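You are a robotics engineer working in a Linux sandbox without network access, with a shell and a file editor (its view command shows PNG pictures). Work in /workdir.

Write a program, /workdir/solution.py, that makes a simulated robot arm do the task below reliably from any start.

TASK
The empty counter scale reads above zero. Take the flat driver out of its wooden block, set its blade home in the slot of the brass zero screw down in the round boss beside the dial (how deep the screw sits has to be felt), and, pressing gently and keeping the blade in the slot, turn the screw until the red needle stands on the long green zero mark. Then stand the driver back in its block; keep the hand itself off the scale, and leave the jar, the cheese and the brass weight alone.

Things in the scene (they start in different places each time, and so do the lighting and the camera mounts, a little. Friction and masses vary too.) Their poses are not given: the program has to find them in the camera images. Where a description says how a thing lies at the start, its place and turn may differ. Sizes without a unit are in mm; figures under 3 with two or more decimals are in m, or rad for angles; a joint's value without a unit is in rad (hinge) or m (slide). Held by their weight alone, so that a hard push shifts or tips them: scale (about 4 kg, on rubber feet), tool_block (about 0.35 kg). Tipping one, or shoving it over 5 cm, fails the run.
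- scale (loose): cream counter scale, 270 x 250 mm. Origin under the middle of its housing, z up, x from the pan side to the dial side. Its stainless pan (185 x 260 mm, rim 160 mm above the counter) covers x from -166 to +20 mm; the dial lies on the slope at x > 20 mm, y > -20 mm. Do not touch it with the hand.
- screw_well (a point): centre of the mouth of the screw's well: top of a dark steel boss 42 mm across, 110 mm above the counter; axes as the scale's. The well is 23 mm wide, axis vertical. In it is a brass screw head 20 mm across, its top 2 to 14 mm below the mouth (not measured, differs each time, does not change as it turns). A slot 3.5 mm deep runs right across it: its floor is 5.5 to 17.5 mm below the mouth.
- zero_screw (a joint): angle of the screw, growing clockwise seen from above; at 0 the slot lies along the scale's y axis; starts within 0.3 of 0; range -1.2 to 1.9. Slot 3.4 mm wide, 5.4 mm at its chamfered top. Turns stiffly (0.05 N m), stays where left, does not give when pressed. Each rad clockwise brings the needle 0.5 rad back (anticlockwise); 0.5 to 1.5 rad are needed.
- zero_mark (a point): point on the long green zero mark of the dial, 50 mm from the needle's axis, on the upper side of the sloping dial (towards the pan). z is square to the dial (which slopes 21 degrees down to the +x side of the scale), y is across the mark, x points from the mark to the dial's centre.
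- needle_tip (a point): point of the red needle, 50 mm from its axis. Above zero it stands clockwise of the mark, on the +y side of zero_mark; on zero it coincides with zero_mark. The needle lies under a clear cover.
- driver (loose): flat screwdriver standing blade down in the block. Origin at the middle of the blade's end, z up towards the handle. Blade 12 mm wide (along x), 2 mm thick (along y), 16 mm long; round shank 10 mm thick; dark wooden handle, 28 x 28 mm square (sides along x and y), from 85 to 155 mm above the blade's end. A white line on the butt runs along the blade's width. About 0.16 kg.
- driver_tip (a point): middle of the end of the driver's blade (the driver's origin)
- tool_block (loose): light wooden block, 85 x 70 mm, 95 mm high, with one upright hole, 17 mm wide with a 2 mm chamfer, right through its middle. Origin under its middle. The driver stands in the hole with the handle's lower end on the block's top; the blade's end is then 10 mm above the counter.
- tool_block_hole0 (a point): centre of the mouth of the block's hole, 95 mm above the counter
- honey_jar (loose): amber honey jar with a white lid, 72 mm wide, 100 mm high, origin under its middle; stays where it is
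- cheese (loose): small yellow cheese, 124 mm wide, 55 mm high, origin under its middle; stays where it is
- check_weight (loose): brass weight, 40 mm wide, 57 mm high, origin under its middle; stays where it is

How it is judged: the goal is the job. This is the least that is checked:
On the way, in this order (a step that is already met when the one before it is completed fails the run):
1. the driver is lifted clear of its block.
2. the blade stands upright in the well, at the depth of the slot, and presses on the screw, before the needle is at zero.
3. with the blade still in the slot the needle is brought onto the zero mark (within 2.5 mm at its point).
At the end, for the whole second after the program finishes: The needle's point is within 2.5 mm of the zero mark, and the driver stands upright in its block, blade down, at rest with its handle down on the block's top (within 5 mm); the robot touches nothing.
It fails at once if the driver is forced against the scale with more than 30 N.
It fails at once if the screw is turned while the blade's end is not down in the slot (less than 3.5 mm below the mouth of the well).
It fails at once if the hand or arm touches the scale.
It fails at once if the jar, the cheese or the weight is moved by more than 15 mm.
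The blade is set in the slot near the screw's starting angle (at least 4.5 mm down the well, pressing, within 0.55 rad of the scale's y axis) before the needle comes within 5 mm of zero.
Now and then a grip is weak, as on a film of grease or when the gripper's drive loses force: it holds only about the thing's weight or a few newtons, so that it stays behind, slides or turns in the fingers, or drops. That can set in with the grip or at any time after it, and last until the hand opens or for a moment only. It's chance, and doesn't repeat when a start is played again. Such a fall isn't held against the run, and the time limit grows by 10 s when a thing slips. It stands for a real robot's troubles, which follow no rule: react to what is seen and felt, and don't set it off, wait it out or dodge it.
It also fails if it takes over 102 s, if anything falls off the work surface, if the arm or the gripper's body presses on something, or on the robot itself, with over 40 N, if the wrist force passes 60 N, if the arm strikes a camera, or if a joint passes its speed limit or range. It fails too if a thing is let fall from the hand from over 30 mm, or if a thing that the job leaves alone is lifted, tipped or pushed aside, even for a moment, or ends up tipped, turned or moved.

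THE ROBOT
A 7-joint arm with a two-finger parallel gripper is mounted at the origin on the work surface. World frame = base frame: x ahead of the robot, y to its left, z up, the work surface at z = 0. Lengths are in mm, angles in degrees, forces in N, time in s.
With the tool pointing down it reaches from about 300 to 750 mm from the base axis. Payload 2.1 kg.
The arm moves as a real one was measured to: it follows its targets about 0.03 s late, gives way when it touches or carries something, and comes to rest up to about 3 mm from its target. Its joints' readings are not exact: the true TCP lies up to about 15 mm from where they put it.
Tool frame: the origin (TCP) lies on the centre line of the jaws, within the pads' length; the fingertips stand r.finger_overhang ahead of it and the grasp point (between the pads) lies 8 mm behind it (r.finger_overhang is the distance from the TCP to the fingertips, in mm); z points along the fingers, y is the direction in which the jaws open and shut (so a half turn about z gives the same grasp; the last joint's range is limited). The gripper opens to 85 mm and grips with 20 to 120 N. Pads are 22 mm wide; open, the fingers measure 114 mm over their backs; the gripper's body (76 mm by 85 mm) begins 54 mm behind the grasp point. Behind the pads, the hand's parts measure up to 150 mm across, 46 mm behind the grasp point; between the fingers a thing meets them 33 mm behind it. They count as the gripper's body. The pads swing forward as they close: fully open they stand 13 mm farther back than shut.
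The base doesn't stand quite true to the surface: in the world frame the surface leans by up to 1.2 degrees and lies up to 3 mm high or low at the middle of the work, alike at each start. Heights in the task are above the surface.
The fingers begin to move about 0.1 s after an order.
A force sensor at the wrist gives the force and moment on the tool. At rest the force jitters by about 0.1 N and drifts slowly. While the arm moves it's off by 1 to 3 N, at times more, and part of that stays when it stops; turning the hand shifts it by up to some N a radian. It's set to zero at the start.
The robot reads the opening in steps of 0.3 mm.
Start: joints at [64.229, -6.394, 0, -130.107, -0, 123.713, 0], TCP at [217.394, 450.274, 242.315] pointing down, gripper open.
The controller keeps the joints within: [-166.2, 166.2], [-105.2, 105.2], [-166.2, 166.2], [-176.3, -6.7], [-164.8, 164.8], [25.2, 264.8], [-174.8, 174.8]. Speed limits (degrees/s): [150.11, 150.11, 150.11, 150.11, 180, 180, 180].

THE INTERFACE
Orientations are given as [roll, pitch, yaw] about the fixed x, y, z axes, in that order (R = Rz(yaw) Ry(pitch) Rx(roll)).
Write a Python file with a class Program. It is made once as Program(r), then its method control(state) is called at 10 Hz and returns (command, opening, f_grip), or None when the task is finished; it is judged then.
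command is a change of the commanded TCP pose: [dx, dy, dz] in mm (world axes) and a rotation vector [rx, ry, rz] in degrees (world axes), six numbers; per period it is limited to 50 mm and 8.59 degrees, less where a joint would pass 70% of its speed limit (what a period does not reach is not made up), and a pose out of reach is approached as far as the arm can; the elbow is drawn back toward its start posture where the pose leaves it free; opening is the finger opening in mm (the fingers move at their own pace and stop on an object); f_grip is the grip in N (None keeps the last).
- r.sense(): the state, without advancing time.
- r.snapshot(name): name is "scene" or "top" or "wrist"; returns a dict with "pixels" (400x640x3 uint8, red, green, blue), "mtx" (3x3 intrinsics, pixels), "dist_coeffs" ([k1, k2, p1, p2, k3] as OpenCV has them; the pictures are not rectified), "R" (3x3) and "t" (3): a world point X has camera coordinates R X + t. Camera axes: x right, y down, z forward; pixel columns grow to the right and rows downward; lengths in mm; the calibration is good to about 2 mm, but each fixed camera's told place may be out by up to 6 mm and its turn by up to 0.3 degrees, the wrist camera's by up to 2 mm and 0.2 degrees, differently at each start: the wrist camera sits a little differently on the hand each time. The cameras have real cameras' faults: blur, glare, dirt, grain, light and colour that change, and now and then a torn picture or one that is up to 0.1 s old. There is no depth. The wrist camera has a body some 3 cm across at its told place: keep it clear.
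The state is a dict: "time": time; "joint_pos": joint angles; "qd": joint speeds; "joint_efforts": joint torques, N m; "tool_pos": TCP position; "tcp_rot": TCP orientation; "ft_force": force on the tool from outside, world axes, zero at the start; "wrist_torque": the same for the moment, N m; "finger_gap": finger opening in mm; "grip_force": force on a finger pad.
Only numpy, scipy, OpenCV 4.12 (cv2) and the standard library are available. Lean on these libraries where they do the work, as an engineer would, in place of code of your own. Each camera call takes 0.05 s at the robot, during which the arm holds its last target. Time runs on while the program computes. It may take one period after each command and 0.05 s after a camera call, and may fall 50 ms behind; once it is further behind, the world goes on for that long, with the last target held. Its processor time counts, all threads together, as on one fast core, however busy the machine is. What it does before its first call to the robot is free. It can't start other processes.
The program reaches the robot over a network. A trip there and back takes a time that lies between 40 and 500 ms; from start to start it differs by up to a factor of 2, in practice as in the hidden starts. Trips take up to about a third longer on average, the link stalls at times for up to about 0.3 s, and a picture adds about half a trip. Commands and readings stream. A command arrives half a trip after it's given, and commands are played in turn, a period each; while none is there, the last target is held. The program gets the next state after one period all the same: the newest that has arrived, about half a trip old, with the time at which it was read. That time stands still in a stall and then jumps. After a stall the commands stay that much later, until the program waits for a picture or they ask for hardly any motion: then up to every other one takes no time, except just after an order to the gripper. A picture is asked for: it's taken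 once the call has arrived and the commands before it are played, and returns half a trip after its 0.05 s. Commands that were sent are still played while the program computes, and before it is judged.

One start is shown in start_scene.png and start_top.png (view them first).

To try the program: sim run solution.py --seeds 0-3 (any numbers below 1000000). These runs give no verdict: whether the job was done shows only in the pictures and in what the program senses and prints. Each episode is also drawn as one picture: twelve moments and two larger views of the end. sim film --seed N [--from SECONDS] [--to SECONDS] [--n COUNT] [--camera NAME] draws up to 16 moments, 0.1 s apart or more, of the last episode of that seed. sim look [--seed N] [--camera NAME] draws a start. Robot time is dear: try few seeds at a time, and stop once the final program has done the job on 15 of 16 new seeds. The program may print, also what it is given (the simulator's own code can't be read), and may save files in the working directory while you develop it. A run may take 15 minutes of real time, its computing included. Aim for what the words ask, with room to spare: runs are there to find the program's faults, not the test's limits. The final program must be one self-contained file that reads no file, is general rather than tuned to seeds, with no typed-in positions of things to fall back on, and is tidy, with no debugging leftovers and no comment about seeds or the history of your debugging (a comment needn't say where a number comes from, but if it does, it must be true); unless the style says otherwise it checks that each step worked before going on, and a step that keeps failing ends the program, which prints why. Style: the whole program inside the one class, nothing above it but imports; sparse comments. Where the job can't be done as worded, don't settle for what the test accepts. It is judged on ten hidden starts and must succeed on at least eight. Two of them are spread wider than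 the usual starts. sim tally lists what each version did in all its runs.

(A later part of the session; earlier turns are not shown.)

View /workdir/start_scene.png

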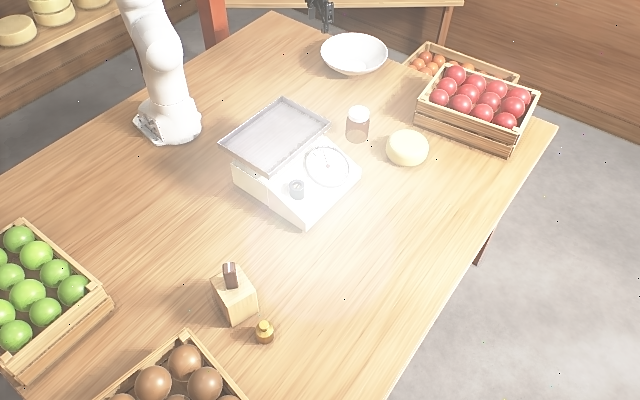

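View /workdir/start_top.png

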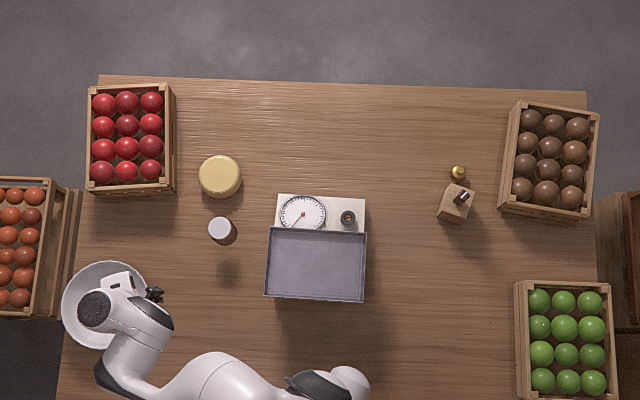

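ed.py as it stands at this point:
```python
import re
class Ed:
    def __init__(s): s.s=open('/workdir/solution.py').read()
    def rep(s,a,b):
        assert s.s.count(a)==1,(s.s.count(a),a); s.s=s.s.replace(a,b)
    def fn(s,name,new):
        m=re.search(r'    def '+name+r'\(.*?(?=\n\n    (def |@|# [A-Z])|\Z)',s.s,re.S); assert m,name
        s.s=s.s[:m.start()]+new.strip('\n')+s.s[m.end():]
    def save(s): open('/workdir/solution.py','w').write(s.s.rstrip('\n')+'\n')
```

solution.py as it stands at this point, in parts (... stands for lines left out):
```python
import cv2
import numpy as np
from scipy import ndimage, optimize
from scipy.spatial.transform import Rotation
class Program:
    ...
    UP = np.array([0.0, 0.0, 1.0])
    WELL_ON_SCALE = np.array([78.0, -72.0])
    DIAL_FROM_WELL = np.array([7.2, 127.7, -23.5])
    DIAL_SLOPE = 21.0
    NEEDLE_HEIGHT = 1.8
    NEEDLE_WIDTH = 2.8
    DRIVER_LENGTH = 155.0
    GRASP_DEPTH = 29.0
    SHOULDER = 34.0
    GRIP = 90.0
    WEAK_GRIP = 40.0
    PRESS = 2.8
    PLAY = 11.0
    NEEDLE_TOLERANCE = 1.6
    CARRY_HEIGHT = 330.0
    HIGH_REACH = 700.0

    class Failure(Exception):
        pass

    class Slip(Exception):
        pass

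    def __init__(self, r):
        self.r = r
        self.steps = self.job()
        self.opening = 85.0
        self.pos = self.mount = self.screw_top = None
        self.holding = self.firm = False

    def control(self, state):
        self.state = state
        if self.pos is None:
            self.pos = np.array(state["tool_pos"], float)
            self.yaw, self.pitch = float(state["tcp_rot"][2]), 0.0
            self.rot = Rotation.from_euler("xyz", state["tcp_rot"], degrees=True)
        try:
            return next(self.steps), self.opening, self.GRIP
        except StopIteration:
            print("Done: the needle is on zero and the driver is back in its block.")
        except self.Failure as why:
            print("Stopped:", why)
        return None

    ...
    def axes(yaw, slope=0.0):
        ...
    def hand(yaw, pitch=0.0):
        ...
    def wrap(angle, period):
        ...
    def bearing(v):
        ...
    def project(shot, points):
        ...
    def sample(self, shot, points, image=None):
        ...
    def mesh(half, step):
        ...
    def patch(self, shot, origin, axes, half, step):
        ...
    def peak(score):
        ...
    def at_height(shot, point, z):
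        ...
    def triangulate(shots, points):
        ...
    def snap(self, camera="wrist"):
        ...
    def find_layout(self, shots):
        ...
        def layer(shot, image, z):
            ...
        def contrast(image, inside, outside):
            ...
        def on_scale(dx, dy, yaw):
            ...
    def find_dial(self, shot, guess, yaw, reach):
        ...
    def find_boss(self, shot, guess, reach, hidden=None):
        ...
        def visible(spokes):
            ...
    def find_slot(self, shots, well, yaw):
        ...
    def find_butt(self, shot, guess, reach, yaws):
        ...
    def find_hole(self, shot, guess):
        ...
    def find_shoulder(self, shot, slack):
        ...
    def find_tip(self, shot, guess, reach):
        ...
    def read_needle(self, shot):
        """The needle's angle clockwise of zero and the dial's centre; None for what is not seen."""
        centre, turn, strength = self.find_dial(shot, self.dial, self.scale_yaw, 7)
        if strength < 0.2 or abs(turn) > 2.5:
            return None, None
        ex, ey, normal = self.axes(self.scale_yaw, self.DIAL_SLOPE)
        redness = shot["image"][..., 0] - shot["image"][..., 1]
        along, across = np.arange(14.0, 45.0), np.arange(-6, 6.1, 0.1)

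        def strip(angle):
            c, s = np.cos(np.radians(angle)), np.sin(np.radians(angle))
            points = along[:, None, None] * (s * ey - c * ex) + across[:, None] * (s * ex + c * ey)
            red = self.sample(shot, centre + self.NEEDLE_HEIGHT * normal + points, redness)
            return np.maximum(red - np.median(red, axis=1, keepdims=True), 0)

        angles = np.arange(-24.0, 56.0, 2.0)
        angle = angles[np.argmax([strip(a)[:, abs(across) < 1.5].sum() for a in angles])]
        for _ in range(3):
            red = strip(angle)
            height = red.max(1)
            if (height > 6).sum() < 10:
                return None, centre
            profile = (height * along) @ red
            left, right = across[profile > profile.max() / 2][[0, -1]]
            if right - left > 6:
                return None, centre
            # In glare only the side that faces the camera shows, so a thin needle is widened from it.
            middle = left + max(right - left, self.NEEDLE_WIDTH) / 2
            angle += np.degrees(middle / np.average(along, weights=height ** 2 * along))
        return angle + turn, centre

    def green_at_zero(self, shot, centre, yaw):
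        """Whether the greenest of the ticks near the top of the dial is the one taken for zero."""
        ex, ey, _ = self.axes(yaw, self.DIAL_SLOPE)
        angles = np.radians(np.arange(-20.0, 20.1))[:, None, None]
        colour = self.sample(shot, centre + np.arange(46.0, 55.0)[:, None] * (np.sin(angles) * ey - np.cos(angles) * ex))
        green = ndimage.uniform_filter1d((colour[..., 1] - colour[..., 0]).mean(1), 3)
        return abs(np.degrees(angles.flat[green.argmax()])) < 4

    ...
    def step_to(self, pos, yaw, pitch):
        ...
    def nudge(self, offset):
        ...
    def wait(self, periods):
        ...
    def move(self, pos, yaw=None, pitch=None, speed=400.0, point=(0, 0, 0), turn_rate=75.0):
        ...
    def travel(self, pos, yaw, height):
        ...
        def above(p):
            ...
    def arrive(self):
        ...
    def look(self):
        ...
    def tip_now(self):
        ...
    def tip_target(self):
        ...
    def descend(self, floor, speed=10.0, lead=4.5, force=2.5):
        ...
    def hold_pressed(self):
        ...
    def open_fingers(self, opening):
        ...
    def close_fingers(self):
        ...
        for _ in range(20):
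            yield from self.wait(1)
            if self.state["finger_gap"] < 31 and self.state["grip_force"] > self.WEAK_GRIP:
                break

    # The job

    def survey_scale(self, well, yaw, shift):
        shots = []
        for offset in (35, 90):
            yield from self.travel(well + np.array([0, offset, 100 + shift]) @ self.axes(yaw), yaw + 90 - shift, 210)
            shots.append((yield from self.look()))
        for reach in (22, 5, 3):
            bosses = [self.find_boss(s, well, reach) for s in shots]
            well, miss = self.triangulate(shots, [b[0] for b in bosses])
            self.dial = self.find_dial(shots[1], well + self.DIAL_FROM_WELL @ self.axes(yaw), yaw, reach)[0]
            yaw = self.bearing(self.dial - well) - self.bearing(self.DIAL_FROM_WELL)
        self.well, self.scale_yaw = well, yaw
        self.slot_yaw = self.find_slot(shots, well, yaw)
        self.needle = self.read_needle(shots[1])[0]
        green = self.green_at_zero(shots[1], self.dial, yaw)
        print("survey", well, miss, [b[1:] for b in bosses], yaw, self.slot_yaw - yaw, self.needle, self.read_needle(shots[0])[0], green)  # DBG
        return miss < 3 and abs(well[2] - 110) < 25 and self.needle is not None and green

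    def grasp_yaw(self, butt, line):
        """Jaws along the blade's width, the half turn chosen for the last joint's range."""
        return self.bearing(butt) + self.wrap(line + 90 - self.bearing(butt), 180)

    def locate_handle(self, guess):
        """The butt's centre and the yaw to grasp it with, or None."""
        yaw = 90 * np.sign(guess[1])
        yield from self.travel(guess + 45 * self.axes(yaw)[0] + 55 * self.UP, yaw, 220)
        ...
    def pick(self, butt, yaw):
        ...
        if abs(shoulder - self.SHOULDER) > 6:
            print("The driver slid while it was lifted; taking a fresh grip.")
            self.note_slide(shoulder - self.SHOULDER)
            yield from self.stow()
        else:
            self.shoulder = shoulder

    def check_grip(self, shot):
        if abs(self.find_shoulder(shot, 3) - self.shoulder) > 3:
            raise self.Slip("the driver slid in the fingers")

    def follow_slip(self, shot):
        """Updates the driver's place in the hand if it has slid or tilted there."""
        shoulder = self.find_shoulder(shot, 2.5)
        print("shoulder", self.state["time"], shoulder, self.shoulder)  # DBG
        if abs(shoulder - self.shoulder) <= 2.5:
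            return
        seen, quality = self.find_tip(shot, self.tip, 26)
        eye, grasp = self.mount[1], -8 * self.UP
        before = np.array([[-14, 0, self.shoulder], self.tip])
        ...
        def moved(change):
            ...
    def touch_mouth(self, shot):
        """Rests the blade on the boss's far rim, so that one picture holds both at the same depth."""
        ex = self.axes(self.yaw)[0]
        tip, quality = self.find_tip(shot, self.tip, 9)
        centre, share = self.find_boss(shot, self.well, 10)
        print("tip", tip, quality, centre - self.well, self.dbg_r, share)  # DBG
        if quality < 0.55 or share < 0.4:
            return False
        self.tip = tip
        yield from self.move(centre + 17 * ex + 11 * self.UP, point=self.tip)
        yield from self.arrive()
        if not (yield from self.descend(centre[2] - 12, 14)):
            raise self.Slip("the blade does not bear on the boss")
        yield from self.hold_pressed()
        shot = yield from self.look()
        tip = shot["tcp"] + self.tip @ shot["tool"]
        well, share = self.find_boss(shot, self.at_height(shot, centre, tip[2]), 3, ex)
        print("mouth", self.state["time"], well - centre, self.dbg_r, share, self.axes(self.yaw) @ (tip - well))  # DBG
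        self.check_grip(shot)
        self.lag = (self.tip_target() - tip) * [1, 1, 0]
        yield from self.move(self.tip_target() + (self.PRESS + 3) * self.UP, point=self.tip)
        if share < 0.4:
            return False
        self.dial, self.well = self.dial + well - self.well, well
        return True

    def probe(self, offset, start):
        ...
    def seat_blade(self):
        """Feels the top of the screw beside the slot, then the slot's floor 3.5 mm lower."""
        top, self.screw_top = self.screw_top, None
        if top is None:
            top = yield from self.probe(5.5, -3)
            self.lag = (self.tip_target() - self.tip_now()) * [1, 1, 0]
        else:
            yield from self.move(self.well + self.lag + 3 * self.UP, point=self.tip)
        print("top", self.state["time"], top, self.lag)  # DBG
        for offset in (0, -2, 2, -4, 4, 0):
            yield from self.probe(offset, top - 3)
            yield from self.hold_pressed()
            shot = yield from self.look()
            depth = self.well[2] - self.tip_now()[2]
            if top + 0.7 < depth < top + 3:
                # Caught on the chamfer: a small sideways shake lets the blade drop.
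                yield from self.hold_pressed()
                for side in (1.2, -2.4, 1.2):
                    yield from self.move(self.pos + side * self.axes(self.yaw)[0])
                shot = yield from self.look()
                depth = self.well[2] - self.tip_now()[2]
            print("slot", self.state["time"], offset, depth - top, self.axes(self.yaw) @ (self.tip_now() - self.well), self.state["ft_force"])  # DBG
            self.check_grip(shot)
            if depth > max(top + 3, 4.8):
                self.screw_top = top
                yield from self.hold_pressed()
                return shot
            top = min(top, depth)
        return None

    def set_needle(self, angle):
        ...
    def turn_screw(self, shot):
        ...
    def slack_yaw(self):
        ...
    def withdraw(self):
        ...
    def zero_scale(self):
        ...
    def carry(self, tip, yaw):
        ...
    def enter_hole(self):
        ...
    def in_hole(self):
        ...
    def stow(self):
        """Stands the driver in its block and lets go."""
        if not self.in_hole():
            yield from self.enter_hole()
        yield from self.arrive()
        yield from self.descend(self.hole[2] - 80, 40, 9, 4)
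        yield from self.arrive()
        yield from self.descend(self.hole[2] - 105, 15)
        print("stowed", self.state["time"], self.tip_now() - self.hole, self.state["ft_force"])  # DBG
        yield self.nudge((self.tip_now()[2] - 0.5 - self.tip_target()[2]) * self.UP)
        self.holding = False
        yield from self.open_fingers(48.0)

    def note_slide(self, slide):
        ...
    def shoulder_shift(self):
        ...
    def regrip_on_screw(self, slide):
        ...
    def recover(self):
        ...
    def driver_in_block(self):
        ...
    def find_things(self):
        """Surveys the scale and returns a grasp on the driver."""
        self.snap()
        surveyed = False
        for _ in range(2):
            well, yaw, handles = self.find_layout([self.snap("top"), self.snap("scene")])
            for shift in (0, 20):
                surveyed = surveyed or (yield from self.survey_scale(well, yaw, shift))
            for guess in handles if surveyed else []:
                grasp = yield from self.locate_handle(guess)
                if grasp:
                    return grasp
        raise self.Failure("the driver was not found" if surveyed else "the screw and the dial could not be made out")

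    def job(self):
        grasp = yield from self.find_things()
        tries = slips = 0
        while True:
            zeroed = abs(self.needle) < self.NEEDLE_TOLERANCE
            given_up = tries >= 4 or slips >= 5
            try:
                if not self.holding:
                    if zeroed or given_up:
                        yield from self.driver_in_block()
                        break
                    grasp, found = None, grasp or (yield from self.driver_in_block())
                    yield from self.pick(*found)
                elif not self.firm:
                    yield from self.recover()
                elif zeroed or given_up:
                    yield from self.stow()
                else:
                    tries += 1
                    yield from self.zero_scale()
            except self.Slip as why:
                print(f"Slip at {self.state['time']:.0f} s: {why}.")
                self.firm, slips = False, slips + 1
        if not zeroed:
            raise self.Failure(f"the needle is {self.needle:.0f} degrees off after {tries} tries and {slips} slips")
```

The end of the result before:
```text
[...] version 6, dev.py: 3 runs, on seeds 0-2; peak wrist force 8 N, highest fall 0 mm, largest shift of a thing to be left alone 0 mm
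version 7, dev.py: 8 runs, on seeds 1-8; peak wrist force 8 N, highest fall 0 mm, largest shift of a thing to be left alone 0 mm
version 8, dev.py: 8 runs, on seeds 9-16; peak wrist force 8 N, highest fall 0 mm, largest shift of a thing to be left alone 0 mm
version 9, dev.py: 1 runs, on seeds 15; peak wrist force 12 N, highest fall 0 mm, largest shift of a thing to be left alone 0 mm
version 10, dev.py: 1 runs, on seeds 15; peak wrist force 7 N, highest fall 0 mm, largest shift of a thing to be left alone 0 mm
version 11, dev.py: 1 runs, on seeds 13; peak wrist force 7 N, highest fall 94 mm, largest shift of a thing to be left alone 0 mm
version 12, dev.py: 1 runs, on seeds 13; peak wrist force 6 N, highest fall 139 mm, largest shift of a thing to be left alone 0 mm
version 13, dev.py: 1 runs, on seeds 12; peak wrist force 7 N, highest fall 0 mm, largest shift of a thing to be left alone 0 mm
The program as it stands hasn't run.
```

```bash
cd /workdir; python3 - <<'E'
from ed import *
e=Ed()
e.rep("yield from self.descend(self.hole[2] - 105, 15)","yield from self.descend(self.hole[2] - (100 if self.firm else 85), 12)")
e.fn('look','''
    def look(self, free=False):
        """A wrist picture taken at rest."""
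        yield from self.wait(3)
        shot = self.snap()
        if np.linalg.norm(shot["tcp"] - self.pos) > (3 if free or not self.holding else 10):
            # The arm could not follow, so its target is not where it was sent.
            print("RESYNC", shot["tcp"] - self.pos)  # DBG
            self.pos, self.rot = shot["tcp"], Rotation.from_matrix(shot["tool"].T)
        return shot
''')
e.rep('''        shot = yield from self.look()
        self.follow_slip(shot)''','''        shot = yield from self.look(free=True)
        self.follow_slip(shot)''')
e.fn('green_at_zero','''
    def green_elsewhere(self, shot):
        """Whether the green mark shows at another tick than the one taken for zero."""
        ex, ey, _ = self.axes(self.scale_yaw, self.DIAL_SLOPE)
        angles = np.radians(np.arange(-20.0, 20.1))[:, None, None]
        points = np.arange(46.0, 55.0)[:, None] * (np.sin(angles) * ey - np.cos(angles) * ex)
        colour = self.sample(shot, self.dial + points)
        green = ndimage.uniform_filter1d((colour[..., 1] - colour[..., 0]).mean(1), 3)
        return green.max() > np.median(green) + 12 and abs(np.degrees(angles.flat[green.argmax()])) > 4
''')
e.fn('survey_scale','''
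    def survey_scale(self, well, yaw, shift):
        """Measures the well, the slot, the dial and the needle from two views; False if they disagree."""
        shots = []
        for offset in (35, 90):
            yield from self.travel(well + np.array([0, offset, 100 + shift]) @ self.axes(yaw), yaw + 90 - shift, 210)
            shots.append((yield from self.look()))
        for reach in (22, 5, 3):
            well, miss = self.triangulate(shots, [self.find_boss(s, well, reach)[0] for s in shots])
            self.dial = self.find_dial(shots[1], well + self.DIAL_FROM_WELL @ self.axes(yaw), yaw, reach)[0]
            yaw = self.bearing(self.dial - well) - self.bearing(self.DIAL_FROM_WELL)
        self.well, self.scale_yaw = well, yaw
        self.slot_yaw = self.find_slot(shots, well, yaw)
        readings = [a for a, _ in map(self.read_needle, shots) if a is not None]
        print("survey", well, miss, yaw, self.slot_yaw - yaw, readings, self.green_elsewhere(shots[1]))  # DBG
        if not readings or np.ptp(readings) > 4 or self.green_elsewhere(shots[1]):
            return False
        self.needle = np.mean(readings)
        return miss < 2.5 and abs(well[2] - 110) < 25
''')
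e.rep("self.dial, self.well = self.dial + well - self.well, well","self.dial, self.well = self.dial + centre - self.well, well")
e.rep("self.find_dial(shot, self.dial, self.scale_yaw, 7)","self.find_dial(shot, self.dial, self.scale_yaw, 8)")
e.rep("centre + 17 * ex + 11 * self.UP","centre + 17 * ex + 13 * self.UP")
e.fn('check_grip','''
    def check_grip(self, shot):
        def moved(picture):
            return abs(self.find_shoulder(picture, 3) - self.shoulder) > 3

        if moved(shot) and moved(self.snap()):
            raise self.Slip("the driver slid in the fingers")
''')
e.rep('''                    grasp, found = None, grasp or (yield from self.driver_in_block())
                    yield from self.pick(*found)
''','''                    if self.hole is not None:
                        grasp = yield from self.driver_in_block()
                    yield from self.pick(*grasp)
''')
e.fn('__init__','''
    def __init__(self, r):
        self.r = r
        self.steps = self.job()
        self.state = self.mount = None
        self.opening = 85.0
        # The commanded pose of the hand.
        self.pos = self.rot = self.yaw = self.pitch = None
        # The scale and the block, as the wrist camera places them.
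        self.well = self.dial = self.scale_yaw = self.slot_yaw = self.needle = self.screw_top = None
        self.hole = self.block_yaw = None
        # The driver in the hand; lag is how far its tip falls short of a target, sideways.
        self.tip = self.shoulder = self.lean = self.lag = None
        self.holding = self.firm = False
''')
e.rep('''print("Done: the needle is on zero and the driver is back in its block.")''','''print(f"Done: the needle reads {self.needle:.1f} degrees and the driver is back in its block.")''')
e.save()
E
cp solution.py dbg_solution.py; grep -v '# DBG' dbg_solution.py > solution.py; cat solution.py; awk 'length>120' solution.py
```

```text
import cv2
import numpy as np
from scipy import ndimage, optimize
from scipy.spatial.transform import Rotation


class Program:
    """Zeroes the counter scale. Units: mm, degrees, N. Steps are generators of arm commands."""

    UP = np.array([0.0, 0.0, 1.0])
    WELL_ON_SCALE = np.array([78.0, -72.0])
    DIAL_FROM_WELL = np.array([7.2, 127.7, -23.5])
    DIAL_SLOPE = 21.0
    NEEDLE_HEIGHT = 1.8
    NEEDLE_WIDTH = 2.8
    DRIVER_LENGTH = 155.0
    GRASP_DEPTH = 29.0
    SHOULDER = 34.0
    GRIP = 90.0
    WEAK_GRIP = 40.0
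    PRESS = 2.8
    PLAY = 11.0
    NEEDLE_TOLERANCE = 1.6
    CARRY_HEIGHT = 330.0
    HIGH_REACH = 700.0

    class Failure(Exception):
        pass

    class Slip(Exception):
        pass

    def __init__(self, r):
        self.r = r
        self.steps = self.job()
        self.state = self.mount = None
        self.opening = 85.0
        # The commanded pose of the hand.
        self.pos = self.rot = self.yaw = self.pitch = None
        # The scale and the block, as the wrist camera places them.
        self.well = self.dial = self.scale_yaw = self.slot_yaw = self.needle = self.screw_top = None
        self.hole = self.block_yaw = None
        # The driver in the hand; lag is how far its tip falls short of a target, sideways.
        self.tip = self.shoulder = self.lean = self.lag = None
        self.holding = self.firm = False

    def control(self, state):
        self.state = state
        if self.pos is None:
            self.pos = np.array(state["tool_pos"], float)
            self.yaw, self.pitch = float(state["tcp_rot"][2]), 0.0
            self.rot = Rotation.from_euler("xyz", state["tcp_rot"], degrees=True)
        try:
            return next(self.steps), self.opening, self.GRIP
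        except StopIteration:
            print(f"Done: the needle reads {self.needle:.1f} degrees and the driver is back in its block.")
        except self.Failure as why:
            print("Stopped:", why)
        return None

    # Geometry

    @staticmethod
    def axes(yaw, slope=0.0):
        return Rotation.from_euler("ZY", [yaw, slope], degrees=True).as_matrix().T

    @staticmethod
    def hand(yaw, pitch=0.0):
        return Rotation.from_euler("xyz", [180, pitch, yaw], degrees=True)

    @staticmethod
    def wrap(angle, period):
        return (angle + period / 2) % period - period / 2

    @staticmethod
    def bearing(v):
        return np.degrees(np.arctan2(v[1], v[0]))

    @staticmethod
    def project(shot, points):
        q = points @ shot["R"].T + shot["t"]
        x = q[..., :2] / q[..., 2:]
        r2 = np.minimum((x * x).sum(-1, keepdims=True), 2.5)
        k, m = shot["dist_coeffs"], shot["mtx"]
        return x * (1 + k[0] * r2 + k[1] * r2 ** 2 + k[4] * r2 ** 3) * np.diag(m)[:2] + m[:2, 2]

    def sample(self, shot, points, image=None):
        image = shot["image"] if image is None else image
        return cv2.remap(image, self.project(shot, points).astype("f4"), None,
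                         cv2.INTER_LINEAR, borderMode=cv2.BORDER_REPLICATE)

    @staticmethod
    def mesh(half, step):
        k = np.arange(-round(half / step), round(half / step) + 1) * step
        return np.meshgrid(k, k, indexing="ij")

    def patch(self, shot, origin, axes, half, step):
        u, v = self.mesh(half, step)
        return self.sample(shot, origin + u[..., None] * axes[0] + v[..., None] * axes[1])

    @staticmethod
    def peak(score):
        """Sub-cell maximum of a square map, in cells from its middle, and its value."""
        inner = score[1:-1, 1:-1]
        i, j = np.add(np.unravel_index(inner.argmax(), inner.shape), 1)
        shift = [np.clip((a - c) / (2 * (a - 2 * b + c) - 1e-12), -1, 1)
                 for a, b, c in (score[i - 1:i + 2, j], score[i, j - 1:j + 2])]
        return np.array([i, j]) + shift - (np.array(score.shape) - 1) / 2, score[i, j]

    @staticmethod
    def at_height(shot, point, z):
        ray = point - shot["eye"]
        return shot["eye"] + ray * (z - shot["eye"][2]) / ray[2]

    @staticmethod
    def triangulate(shots, points):
        rays = [(p - s["eye"]) / np.linalg.norm(p - s["eye"]) for s, p in zip(shots, points)]
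        a = np.vstack([np.eye(3) - np.outer(v, v) for v in rays])
        b = np.concatenate([s["eye"] - v * (v @ s["eye"]) for s, v in zip(shots, rays)])
        point = np.linalg.lstsq(a, b, rcond=None)[0]
        return point, np.linalg.norm(a @ point - b)

    # Vision

    def snap(self, camera="wrist"):
        shot = dict(self.r.snapshot(camera))
        self.state = self.r.sense()
        shot["image"] = shot["pixels"].astype("f4")
        shot["eye"] = -shot["R"].T @ shot["t"]
        if camera == "wrist":
            if self.mount is None:
                tool = Rotation.from_euler("xyz", self.state["tcp_rot"], degrees=True).as_matrix()
                self.mount = shot["R"] @ tool, (shot["eye"] - self.state["tool_pos"]) @ tool
            shot["tool"] = self.mount[0].T @ shot["R"]
            shot["tcp"] = shot["eye"] - self.mount[1] @ shot["tool"]
        return shot

    def find_layout(self, shots):
        """Rough well position, scale yaw and ranked handle positions from the fixed cameras."""
        step = 4.0
        gx, gy = np.meshgrid(np.arange(100, 900, step), np.arange(-640, 640, step), indexing="ij")

        def layer(shot, image, z):
            return self.sample(shot, np.dstack([gx, gy, np.full_like(gx, z)]), image)

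        def contrast(image, inside, outside):
            return cv2.filter2D(image, -1, (inside / inside.sum() - outside / outside.sum()).astype("f4"))

        def on_scale(dx, dy, yaw):
            return np.moveaxis(np.dstack([dx, dy]) @ self.axes(yaw)[:2, :2].T + self.WELL_ON_SCALE, 2, 0)

        pan, face, boss, columns = 0, 0, 0, []
        disc = cv2.getStructuringElement(cv2.MORPH_ELLIPSE, (23, 23))
        for shot in shots:
            image = cv2.GaussianBlur(cv2.medianBlur(shot["pixels"], 3).astype("f4"), (0, 0), 0.7)
            red, blue = image[..., 0], image[..., 2]
            dark = np.minimum(cv2.morphologyEx(np.log(red + 10), cv2.MORPH_BLACKHAT, disc), 1)
            warm = (red - blue) / (red + blue + 10)
            grey = np.clip(1 - warm / max(np.median(layer(shot, warm, 0)), 0.02), 0, 1)
            pan, face = pan + layer(shot, grey, 158), face + layer(shot, grey, 85)
            boss = boss + layer(shot, dark, 103)
            columns.append(np.mean([layer(shot, dark, z) for z in (110, 125, 140, 155)], 0))

        u, v = self.mesh(280, step)
        r = np.hypot(u, v)
        boss = contrast(boss, r < 18, (r > 26) & (r < 38))
        fits = []
        for yaw in np.arange(-60.0, 61.0, 4.0):
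            x, y = on_scale(u, v, yaw)
            in_pan = (abs(x + 73) < 93) & (abs(y) < 130)
            round_pan = (abs(x + 73) < 118) & (abs(y) < 155) & (x < 0) & ~in_pan
            score = boss + contrast(pan, in_pan, round_pan) + 0.5 * contrast(
                face, (abs(x - 85) < 50) & (abs(y) < 125), (abs(x - 160) < 15) & (abs(y) < 125))
            fits.append((score.max(), gx.flat[score.argmax()], gy.flat[score.argmax()], yaw))
        _, wx, wy, yaw = max(fits)

        r = np.hypot(*self.mesh(64, step))
        ring = ((r > 32) & (r < 64)).astype("f4")
        score = np.prod([0.03 + np.maximum(cv2.GaussianBlur(c, (0, 0), 1.2)
                                           - 1.5 * cv2.filter2D(c, -1, ring / ring.sum()), 0)
                         for c in columns], 0)
        x, y = on_scale(gx - wx, gy - wy, yaw)
        score[((abs(x + 15) < 165) & (abs(y) < 145)) | (abs(np.hypot(gx, gy) - 540) > 250)] = 0
        handles = []
        for _ in range(4):
            handles.append(np.array([gx.flat[score.argmax()], gy.flat[score.argmax()], 165.0]))
            score[np.hypot(gx - handles[-1][0], gy - handles[-1][1]) < 60] = 0
        return np.array([wx, wy, 110.0]), yaw, handles

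    def find_dial(self, shot, guess, yaw, reach):
        """Centre of the ring of 40 ticks, its turn from yaw (modulo one tick) and its strength."""
        axes, step = self.axes(yaw, self.DIAL_SLOPE), 0.5
        grey = self.patch(shot, guess, axes, 58 + reach, step).min(2)
        ticks = np.sqrt(cv2.morphologyEx(grey, cv2.MORPH_BLACKHAT, np.ones((7, 7))))
        u, v = self.mesh(58, step)
        band = np.exp(-((np.hypot(u, v) - 53) / 3) ** 4)
        wave = band * np.exp(40j * np.arctan2(v, u)) / band.sum()
        real, imag = (cv2.matchTemplate(ticks, k.astype("f4"), cv2.TM_CCORR) for k in (wave.real, wave.imag))
        cell, strength = self.peak(np.hypot(real, imag))
        at = (cell + reach / step)[:, None]
        phase = np.angle(ndimage.map_coordinates(real + 1j * imag, at, order=1)[0], deg=True)
        return guess + step * cell @ axes[:2], phase / 40, strength

    def find_boss(self, shot, guess, reach, hidden=None):
        """Centre of the boss's top and the share of its outline that fits a circle."""
        step, view = 0.5, guess - shot["eye"]

        def visible(spokes):
            # The boss's dark wall hides the outline that faces the camera; the blade may hide more.
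            return (spokes @ view[:2] > 0.1 * view[2]) & (True if hidden is None else spokes @ hidden[:2] < 0.9)

        grey = cv2.GaussianBlur(self.patch(shot, guess, np.eye(3), 25 + reach, step).mean(2), (0, 0), 1)
        slope = np.dstack(np.gradient(grey))
        slope /= np.linalg.norm(slope, axis=2, keepdims=True) + 6
        offsets = np.dstack(self.mesh(25, step))
        r = np.linalg.norm(offsets, axis=2, keepdims=True) + 1e-6
        fits = []
        for radius in np.arange(19.2, 22.5, 0.8):
            ring = offsets / r * np.exp(-((r - radius) / 0.8) ** 2) * visible(offsets / r)[..., None] / radius
            fits.append((*self.peak(cv2.matchTemplate(slope, ring.astype("f4"), cv2.TM_CCORR)), radius))
        cell, _, radius = max(fits, key=lambda f: f[1])
        centre = guess + np.r_[step * cell, 0]

        angles, radii = np.radians(np.arange(0, 360, 3)), radius + np.arange(-2.4, 2.5, 0.2)
        spokes = np.c_[np.cos(angles), np.sin(angles), 0 * angles]
        spokes = spokes[visible(spokes[:, :2])]
        profiles = self.sample(shot, centre + spokes[:, None] * radii[:, None]).mean(2)
        edge = spokes[:, :2] * radii[ndimage.gaussian_filter1d(profiles, 2.5, order=1).argmax(1), None]
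        fit = optimize.least_squares(lambda p: np.linalg.norm(edge - p[:2], axis=1) - p[2],
                                     [0, 0, radius], loss="cauchy", f_scale=0.4)
        return centre + np.r_[fit.x[:2], 0], np.mean(abs(fit.fun) < 0.7)

    def find_slot(self, shots, well, yaw):
        """The yaw whose y axis lies along the slot."""
        yaws, scores = yaw + np.arange(-24, 24.1, 1.0), 0
        for shot in shots:
            rows = np.array([np.sqrt(self.patch(shot, well - 8 * self.UP, self.axes(a), 7.5, 0.3)[:, 7:-7, 0] + 2)
                             .mean(1) for a in yaws])
            energy = (ndimage.gaussian_filter1d(rows, 1.5, order=1) ** 2).sum(1)
            scores = scores + energy / energy.mean()
        return yaws[ndimage.gaussian_filter1d(scores, 1.5, mode="nearest").argmax()]

    def find_butt(self, shot, guess, reach, yaws):
        """Centre of the handle's butt, direction of its white line and the match's quality."""
        step = 0.5
        image = self.patch(shot, guess, np.eye(3), 19 + reach, step)
        green, blue = np.log(image[..., 1] + 30), image[8:-8, 8:-8, 2].copy()
        x, y = self.mesh(19, step)
        fits = []
        for yaw in yaws:
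            u, v = np.abs(np.tensordot(self.axes(yaw)[:2, :2], [x, y], 1))
            line = np.clip(0.5 - np.maximum(u - 12.5, v - 2.2), 0, 1).astype("f4")
            outside = np.clip(np.hypot(np.maximum(u - 10, 0), np.maximum(v - 10, 0)) - 3.5, 0, 1).astype("f4")
            core = ((u < 14) & (v < 10)).astype("f4")[8:-8, 8:-8]
            score = np.nan_to_num(cv2.matchTemplate(blue, line[8:-8, 8:-8], cv2.TM_CCOEFF_NORMED, mask=core),
                                  posinf=0, neginf=0)
            score = 0.7 * score + 0.3 * cv2.matchTemplate(green, line + 0.6 * outside, cv2.TM_CCOEFF_NORMED)
            fits.append((*self.peak(score), yaw))
        cell, quality, yaw = max(fits, key=lambda f: f[1])
        centre = guess + np.r_[step * cell, 0]
        image, (u, v) = self.patch(shot, centre, self.axes(yaw), 10, step), self.mesh(10, step)
        line, *flanks = (np.median(image[part], 0) for part in (abs(v) < 1.3, v > 4, v < -4))
        white = line[2] > 0.78 * line[0] and line[2] > np.max(flanks, 0)[2] + 30
        return centre, yaw, quality if white else 0.0

    def find_hole(self, shot, guess):
        image = np.log(self.patch(shot, guess, np.eye(3), 14 + 14, 0.5)[..., 1] + 30)
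        template = np.clip(np.hypot(*self.mesh(14, 0.5)) - 8.5, 0, 1).astype("f4")
        cell, quality = self.peak(cv2.matchTemplate(image, template, cv2.TM_CCOEFF_NORMED))
        return guess + np.r_[0.5 * cell, 0], quality

    def find_shoulder(self, shot, slack):
        """How far ahead of the TCP the held handle seems to end. An edge near the last one is preferred."""
        z, y = np.meshgrid(np.arange(12, 85, 0.5), np.arange(-11.0, 11.1, 1.0), indexing="ij")
        points = shot["tcp"] + np.dstack([np.full_like(z, -14), y, z]) @ shot["tool"]
        profile = np.sqrt(self.sample(shot, points)[..., :2].mean(2) + 5).mean(1)
        slope, z = ndimage.gaussian_filter1d(profile, 2, order=1, mode="nearest"), z[:, 0]
        near = slope * (abs(z - self.shoulder) <= slack) * (slope == ndimage.maximum_filter1d(slope, 5))
        return z[near.argmax() if near.max() > 0.25 * slope.max() else slope.argmax()]

    def find_tip(self, shot, guess, reach):
        """The blade's end in the tool frame, at the guessed length, and the match's quality."""
        step = 0.25
        grey = self.patch(shot, shot["tcp"] + guess @ shot["tool"], shot["tool"], 10 + reach, step).min(2)
        dark = np.sqrt(np.maximum(np.percentile(grey, 80) - grey, 0) + 4).astype("f4")
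        u, v = self.mesh(10, step)
        sight = guess - self.mount[1]
        template = ((u > -1) & (abs(v - u * sight[1] / sight[0]) < 5.6)).astype("f4")[12:-12].copy()
        score = cv2.matchTemplate(dark[12:-12], template, cv2.TM_CCOEFF_NORMED)
        score[:, abs(self.mesh(reach, step)[1][0]) > 5] = -1
        cell, quality = self.peak(score)
        return guess + np.r_[step * cell, 0], quality

    def read_needle(self, shot):
        """The needle's angle clockwise of zero and the dial's centre; None for what is not seen."""
        centre, turn, strength = self.find_dial(shot, self.dial, self.scale_yaw, 8)
        if strength < 0.2 or abs(turn) > 2.5:
            return None, None
        ex, ey, normal = self.axes(self.scale_yaw, self.DIAL_SLOPE)
        redness = shot["image"][..., 0] - shot["image"][..., 1]
        along, across = np.arange(14.0, 45.0), np.arange(-6, 6.1, 0.1)

        def strip(angle):
            c, s = np.cos(np.radians(angle)), np.sin(np.radians(angle))
< truncated lines 305-467 >
...3:
            return None
        return butt, yaw + self.wrap(line + 90 - yaw, 180)

    def pick(self, butt, yaw):
        self.hole, self.block_yaw = butt - 70 * self.UP, yaw
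        self.tip, self.lean = np.array([0, 0, self.DRIVER_LENGTH - self.GRASP_DEPTH]), 0.0
        self.shoulder = self.SHOULDER
        self.opening = 48.0
        yield from self.move(butt + 22 * self.UP, yaw)
        yield from self.move(butt - self.GRASP_DEPTH * self.UP, speed=120)
        yield from self.arrive()
        yield from self.close_fingers()
        self.holding = self.firm = True
        yield from self.wait(2)
        yield from self.move(self.pos + 125 * self.UP, speed=160)
        shoulder = self.find_shoulder((yield from self.look()), 6)
        if abs(shoulder - self.SHOULDER) > 6:
            print("The driver slid while it was lifted; taking a fresh grip.")
            self.note_slide(shoulder - self.SHOULDER)
            yield from self.stow()
        else:
            self.shoulder = shoulder

    def check_grip(self, shot):
        def moved(picture):
            return abs(self.find_shoulder(picture, 3) - self.shoulder) > 3

        if moved(shot) and moved(self.snap()):
            raise self.Slip("the driver slid in the fingers")

    def follow_slip(self, shot):
        """Updates the driver's place in the hand if it has slid or tilted there."""
        shoulder = self.find_shoulder(shot, 2.5)
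        if abs(shoulder - self.shoulder) <= 2.5:
            return
        seen, quality = self.find_tip(shot, self.tip, 26)
        eye, grasp = self.mount[1], -8 * self.UP
        before = np.array([[-14, 0, self.shoulder], self.tip])
        sights = np.array([[-14, 0, shoulder], seen]) - eye

        def moved(change):
            return grasp + Rotation.from_euler("y", change[1], degrees=True).apply(before + change[0] * self.UP - grasp)

        change = [shoulder - self.shoulder, 0.0]
        if quality > 0.7:
            change = optimize.least_squares(lambda c: np.cross(moved(c) - eye, sights)[:, 1], change).x
        print(f"The driver has slid {change[0]:.0f} mm and tilted {change[1]:.0f} degrees in the fingers.")
        self.tip, self.shoulder, self.lean = moved(change)[1], shoulder, self.lean + change[1]

    def touch_mouth(self, shot):
        """Rests the blade on the boss's far rim, so that one picture holds both at the same depth."""
        ex = self.axes(self.yaw)[0]
        tip, quality = self.find_tip(shot, self.tip, 9)
        centre, share = self.find_boss(shot, self.well, 10)
        if quality < 0.55 or share < 0.4:
            return False
        self.tip = tip
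        yield from self.move(centre + 17 * ex + 13 * self.UP, point=self.tip)
        yield from self.arrive()
        if not (yield from self.descend(centre[2] - 12, 14)):
            raise self.Slip("the blade does not bear on the boss")
        yield from self.hold_pressed()
        shot = yield from self.look()
        tip = shot["tcp"] + self.tip @ shot["tool"]
        well, share = self.find_boss(shot, self.at_height(shot, centre, tip[2]), 3, ex)
        self.check_grip(shot)
        self.lag = (self.tip_target() - tip) * [1, 1, 0]
        yield from self.move(self.tip_target() + (self.PRESS + 3) * self.UP, point=self.tip)
        if share < 0.4:
            return False
        self.dial, self.well = self.dial + centre - self.well, well
        return True

    def probe(self, offset, start):
        """Depth below the mouth at which the blade stops, offset across the slot."""
        aim = self.well + offset * self.axes(self.yaw)[0] + self.lag - start * self.UP
        yield from self.move(np.r_[self.tip_target()[:2], aim[2]], point=self.tip)
        yield from self.move(aim, point=self.tip)
        yield from self.arrive()
        if not (yield from self.descend(self.well[2] - 22)):
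            raise self.Slip("the blade does not bear on the screw")
        return self.well[2] - self.tip_now()[2]

    def seat_blade(self):
        """Feels the top of the screw beside the slot, then the slot's floor 3.5 mm lower."""
        top, self.screw_top = self.screw_top, None
        if top is None:
            top = yield from self.probe(5.5, -3)
            self.lag = (self.tip_target() - self.tip_now()) * [1, 1, 0]
        else:
            yield from self.move(self.well + self.lag + 3 * self.UP, point=self.tip)
        for offset in (0, -2, 2, -4, 4, 0):
            yield from self.probe(offset, top - 3)
            yield from self.hold_pressed()
            shot = yield from self.look()
            depth = self.well[2] - self.tip_now()[2]
            if top + 0.7 < depth < top + 3:
                # Caught on the chamfer: a small sideways shake lets the blade drop.
                yield from self.hold_pressed()
                for side in (1.2, -2.4, 1.2):
                    yield from self.move(self.pos + side * self.axes(self.yaw)[0])
                shot = yield from self.look()
                depth = self.well[2] - self.tip_now()[2]
            self.check_grip(shot)
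            if depth > max(top + 3, 4.8):
                self.screw_top = top
                yield from self.hold_pressed()
                return shot
            top = min(top, depth)
        return None

    def set_needle(self, angle):
        self.slot_yaw, self.needle = self.slot_yaw - 2 * (self.needle - angle), angle

    def turn_screw(self, shot):
        """Turns in stages and reads the needle after each, until it is on zero or does not follow."""
        floor, pivot = self.tip_now()[2], self.tip_target()
        reading, dial = self.read_needle(shot)
        side = 0
        for _ in range(9):
            if abs(self.needle) < 0.6 or abs(self.slot_yaw - self.yaw) > 32:
                return
            # The blade has play in the slot, to be taken up at first and at each reversal.
            yaw = self.yaw if side == np.sign(self.needle) else self.slot_yaw - np.sign(self.needle) * self.PLAY
            side, turn = np.sign(self.needle), 2 * abs(self.needle)
            turn = side * (min(turn - 7, 32) if turn > 14 else turn)
            yield from self.move(pivot, yaw - turn, point=self.tip, turn_rate=45)
            expected = self.needle - turn / 2
            for _ in range(2):
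                shot = yield from self.look()
                reading, seen = self.read_needle(shot)
                if reading is not None and abs(reading - expected) < 4:
                    break
            self.set_needle(expected if reading is None else reading)
            self.check_grip(shot)
            if abs(self.tip_now()[2] - floor) > 1.8:
                raise self.Slip("the blade's depth changed")
            # The dial's apparent shift shows how far the turn has carried the tip off the screw's axis.
            if dial is not None and seen is not None:
                pivot = pivot + np.clip(seen - dial, -2, 2) * [1, 1, 0]
            dial = seen

    def slack_yaw(self):
        """A yaw at which the blade no longer bears on the slot's sides."""
        return self.yaw + np.clip(self.slot_yaw - self.yaw, -7, 7)

    def withdraw(self):
        """Lifts the blade out and reads the needle again with the screw left alone."""
        if self.firm:
            yield from self.move(self.tip_target(), self.slack_yaw(), point=self.tip)
        yield from self.move(self.pos + max(self.well[2] + 6 - self.tip_target()[2], 0) * self.UP, speed=60)
        if self.firm:
            self.check_grip((yield from self.look()))
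        front = self.axes(self.scale_yaw)[0]
        for reach, yaw in ((30, self.yaw), (45, self.scale_yaw - 35)):
            yield from self.move(self.well + reach * front + 25 * self.UP, yaw, point=self.tip)
            reading = self.read_needle((yield from self.look()))[0]
            if reading is not None:
                self.set_needle(reading)
                return
        print("The needle cannot be seen; going by the hand's turn since its last reading.")

    def zero_scale(self):
        shot = yield from self.carry(self.well + 29 * self.axes(self.slot_yaw)[0] + 18 * self.UP, self.slot_yaw)
        if abs(self.lean) > 3.5 or self.shoulder > self.SHOULDER + 10:
            yield from self.stow()
        elif (yield from self.touch_mouth(shot)):
            shot = yield from self.seat_blade()
            if shot is not None:
                yield from self.turn_screw(shot)
            yield from self.withdraw()

    def carry(self, tip, yaw):
        """Brings the tip to a place; returns a picture from there."""
        pos = tip - self.hand(yaw).apply(self.tip)
        if np.linalg.norm(pos - self.pos) > 80:
            yield from self.travel(pos, yaw, self.CARRY_HEIGHT)
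        else:
            yield from self.move(pos, yaw, 0.0)
        shot = yield from self.look(free=True)
        self.follow_slip(shot)
        return shot

    def enter_hole(self):
        ex, ey, _ = self.axes(self.block_yaw)
        shot = yield from self.carry(self.hole + 22 * ey + 45 * self.UP, self.block_yaw)
        hole, quality = self.find_hole(shot, self.hole)
        if quality > 0.65:
            self.hole = hole
        tip, quality = self.find_tip(shot, self.tip, 9)
        if quality > 0.78:
            self.tip = tip
        for offset in (0, 4 * ex, -4 * ex, 4 * ey, -4 * ey, 8 * ex, -8 * ex):
            yield from self.move(self.hole + offset + 8 * self.UP, pitch=self.lean, point=self.tip)
            yield from self.arrive()
            if not (yield from self.descend(self.hole[2] - 8, 20, 7, 4)):
                yield from self.move(self.hole - 76 * self.UP, point=self.tip, speed=90)
                return
            yield from self.move(np.r_[self.tip_target()[:2], self.hole[2] + 8], point=self.tip)
        raise self.Failure("the blade does not enter the block's hole")

    def in_hole(self):
        offset = self.tip_now() - self.hole
        return np.hypot(*offset[:2]) < 10 and offset[2] < -5

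    def stow(self):
        """Stands the driver in its block and lets go."""
        if not self.in_hole():
            yield from self.enter_hole()
        yield from self.arrive()
        yield from self.descend(self.hole[2] - 80, 40, 9, 4)
        yield from self.arrive()
        yield from self.descend(self.hole[2] - (100 if self.firm else 85), 12)
        yield self.nudge((self.tip_now()[2] - 0.5 - self.tip_target()[2]) * self.UP)
        self.holding = False
        yield from self.open_fingers(48.0)

    def note_slide(self, slide):
        self.tip, self.shoulder = self.tip + slide * self.UP, self.shoulder + slide

    def shoulder_shift(self):
        shift = self.find_shoulder((yield from self.look()), 2.0) - self.shoulder
        return shift

    def regrip_on_screw(self, slide):
        """Goes back down a driver that was left standing and grips afresh before it can topple."""
        if not (yield from self.descend(self.tip_now()[2] - slide + 1, 20, 7, 4)):
            self.note_slide(-slide)
        yield from self.look()
        yield self.nudge((self.tip_now()[2] - self.tip_target()[2]) * self.UP)
        yield from self.wait(2)
        self.opening = 34.0
        yield from self.wait(1)
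        self.opening = 0.0
        yield from self.wait(3)
        shift = yield from self.shoulder_shift()
        eye = self.mount[1]
        self.shoulder += shift
        self.lean += np.degrees(shift * (-14 - eye[0]) / (self.shoulder - eye[2]) / 85)

    def recover(self):
        """After a slip, takes the driver back to its block, where it can be let go and gripped anew."""
        yield from self.look()
        offset = self.tip_now() - self.well
        if np.hypot(*offset[:2]) < 21 and offset[2] < 14:
            yield from self.move(np.r_[self.tip_target()[:2], self.tip_now()[2]], self.slack_yaw(), point=self.tip)
            slide = yield from self.shoulder_shift()
            self.note_slide(slide)
            for lift in (7, 14):
                if slide < 3:
                    yield from self.move(self.pos + 7 * self.UP)
                    if abs((yield from self.shoulder_shift())) > 2:
                        slide = lift
                        self.note_slide(lift)
            if slide >= 3:
                yield from self.regrip_on_screw(slide)
            yield from self.withdraw()
        yield from self.stow()

    def driver_in_block(self):
        """Checks that the driver stands in its block and returns a grasp on it."""
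        yield from self.open_fingers(48.0)
        butt, yaw = self.hole + 70 * self.UP, self.block_yaw
        for back in (0, 45):
            above = butt + back * self.axes(yaw)[0] + 38 * self.UP
            if np.hypot(*(above - self.pos)[:2]) < 12:
                yield from self.move(np.r_[self.pos[:2], above[2]], pitch=0.0)
            else:
                yield from self.travel(above, yaw, above[2] if back else 260)
            seen, line, quality = self.find_butt((yield from self.look()), butt, 12, yaw + 90 + np.arange(-30, 31, 2.0))
            if quality > 0.3:
                return seen, line - 90
        raise self.Failure("the driver is not standing in its block")

    def find_things(self):
        """Surveys the scale and returns a grasp on the driver."""
        self.snap()
        surveyed = False
        for _ in range(2):
            well, yaw, handles = self.find_layout([self.snap("top"), self.snap("scene")])
            for shift in (0, 20):
                surveyed = surveyed or (yield from self.survey_scale(well, yaw, shift))
            for guess in handles if surveyed else []:
                grasp = yield from self.locate_handle(guess)
                if grasp:
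                    return grasp
        raise self.Failure("the driver was not found" if surveyed else "the screw and the dial could not be made out")

    def job(self):
        grasp = yield from self.find_things()
        tries = slips = 0
        while True:
            zeroed = abs(self.needle) < self.NEEDLE_TOLERANCE
            given_up = tries >= 4 or slips >= 5
            try:
                if not self.holding:
                    if zeroed or given_up:
                        yield from self.driver_in_block()
                        break
                    if self.hole is not None:
                        grasp = yield from self.driver_in_block()
                    yield from self.pick(*grasp)
                elif not self.firm:
                    yield from self.recover()
                elif zeroed or given_up:
                    yield from self.stow()
                else:
                    tries += 1
                    yield from self.zero_scale()
            except self.Slip as why:
                print(f"Slip at {self.state['time']:.0f} s: {why}.")
                self.firm, slips = False, slips + 1
        if not zeroed:
            raise self.Failure(f"the needle is {self.needle:.0f} degrees off after {tries} tries and {slips} slips")
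```

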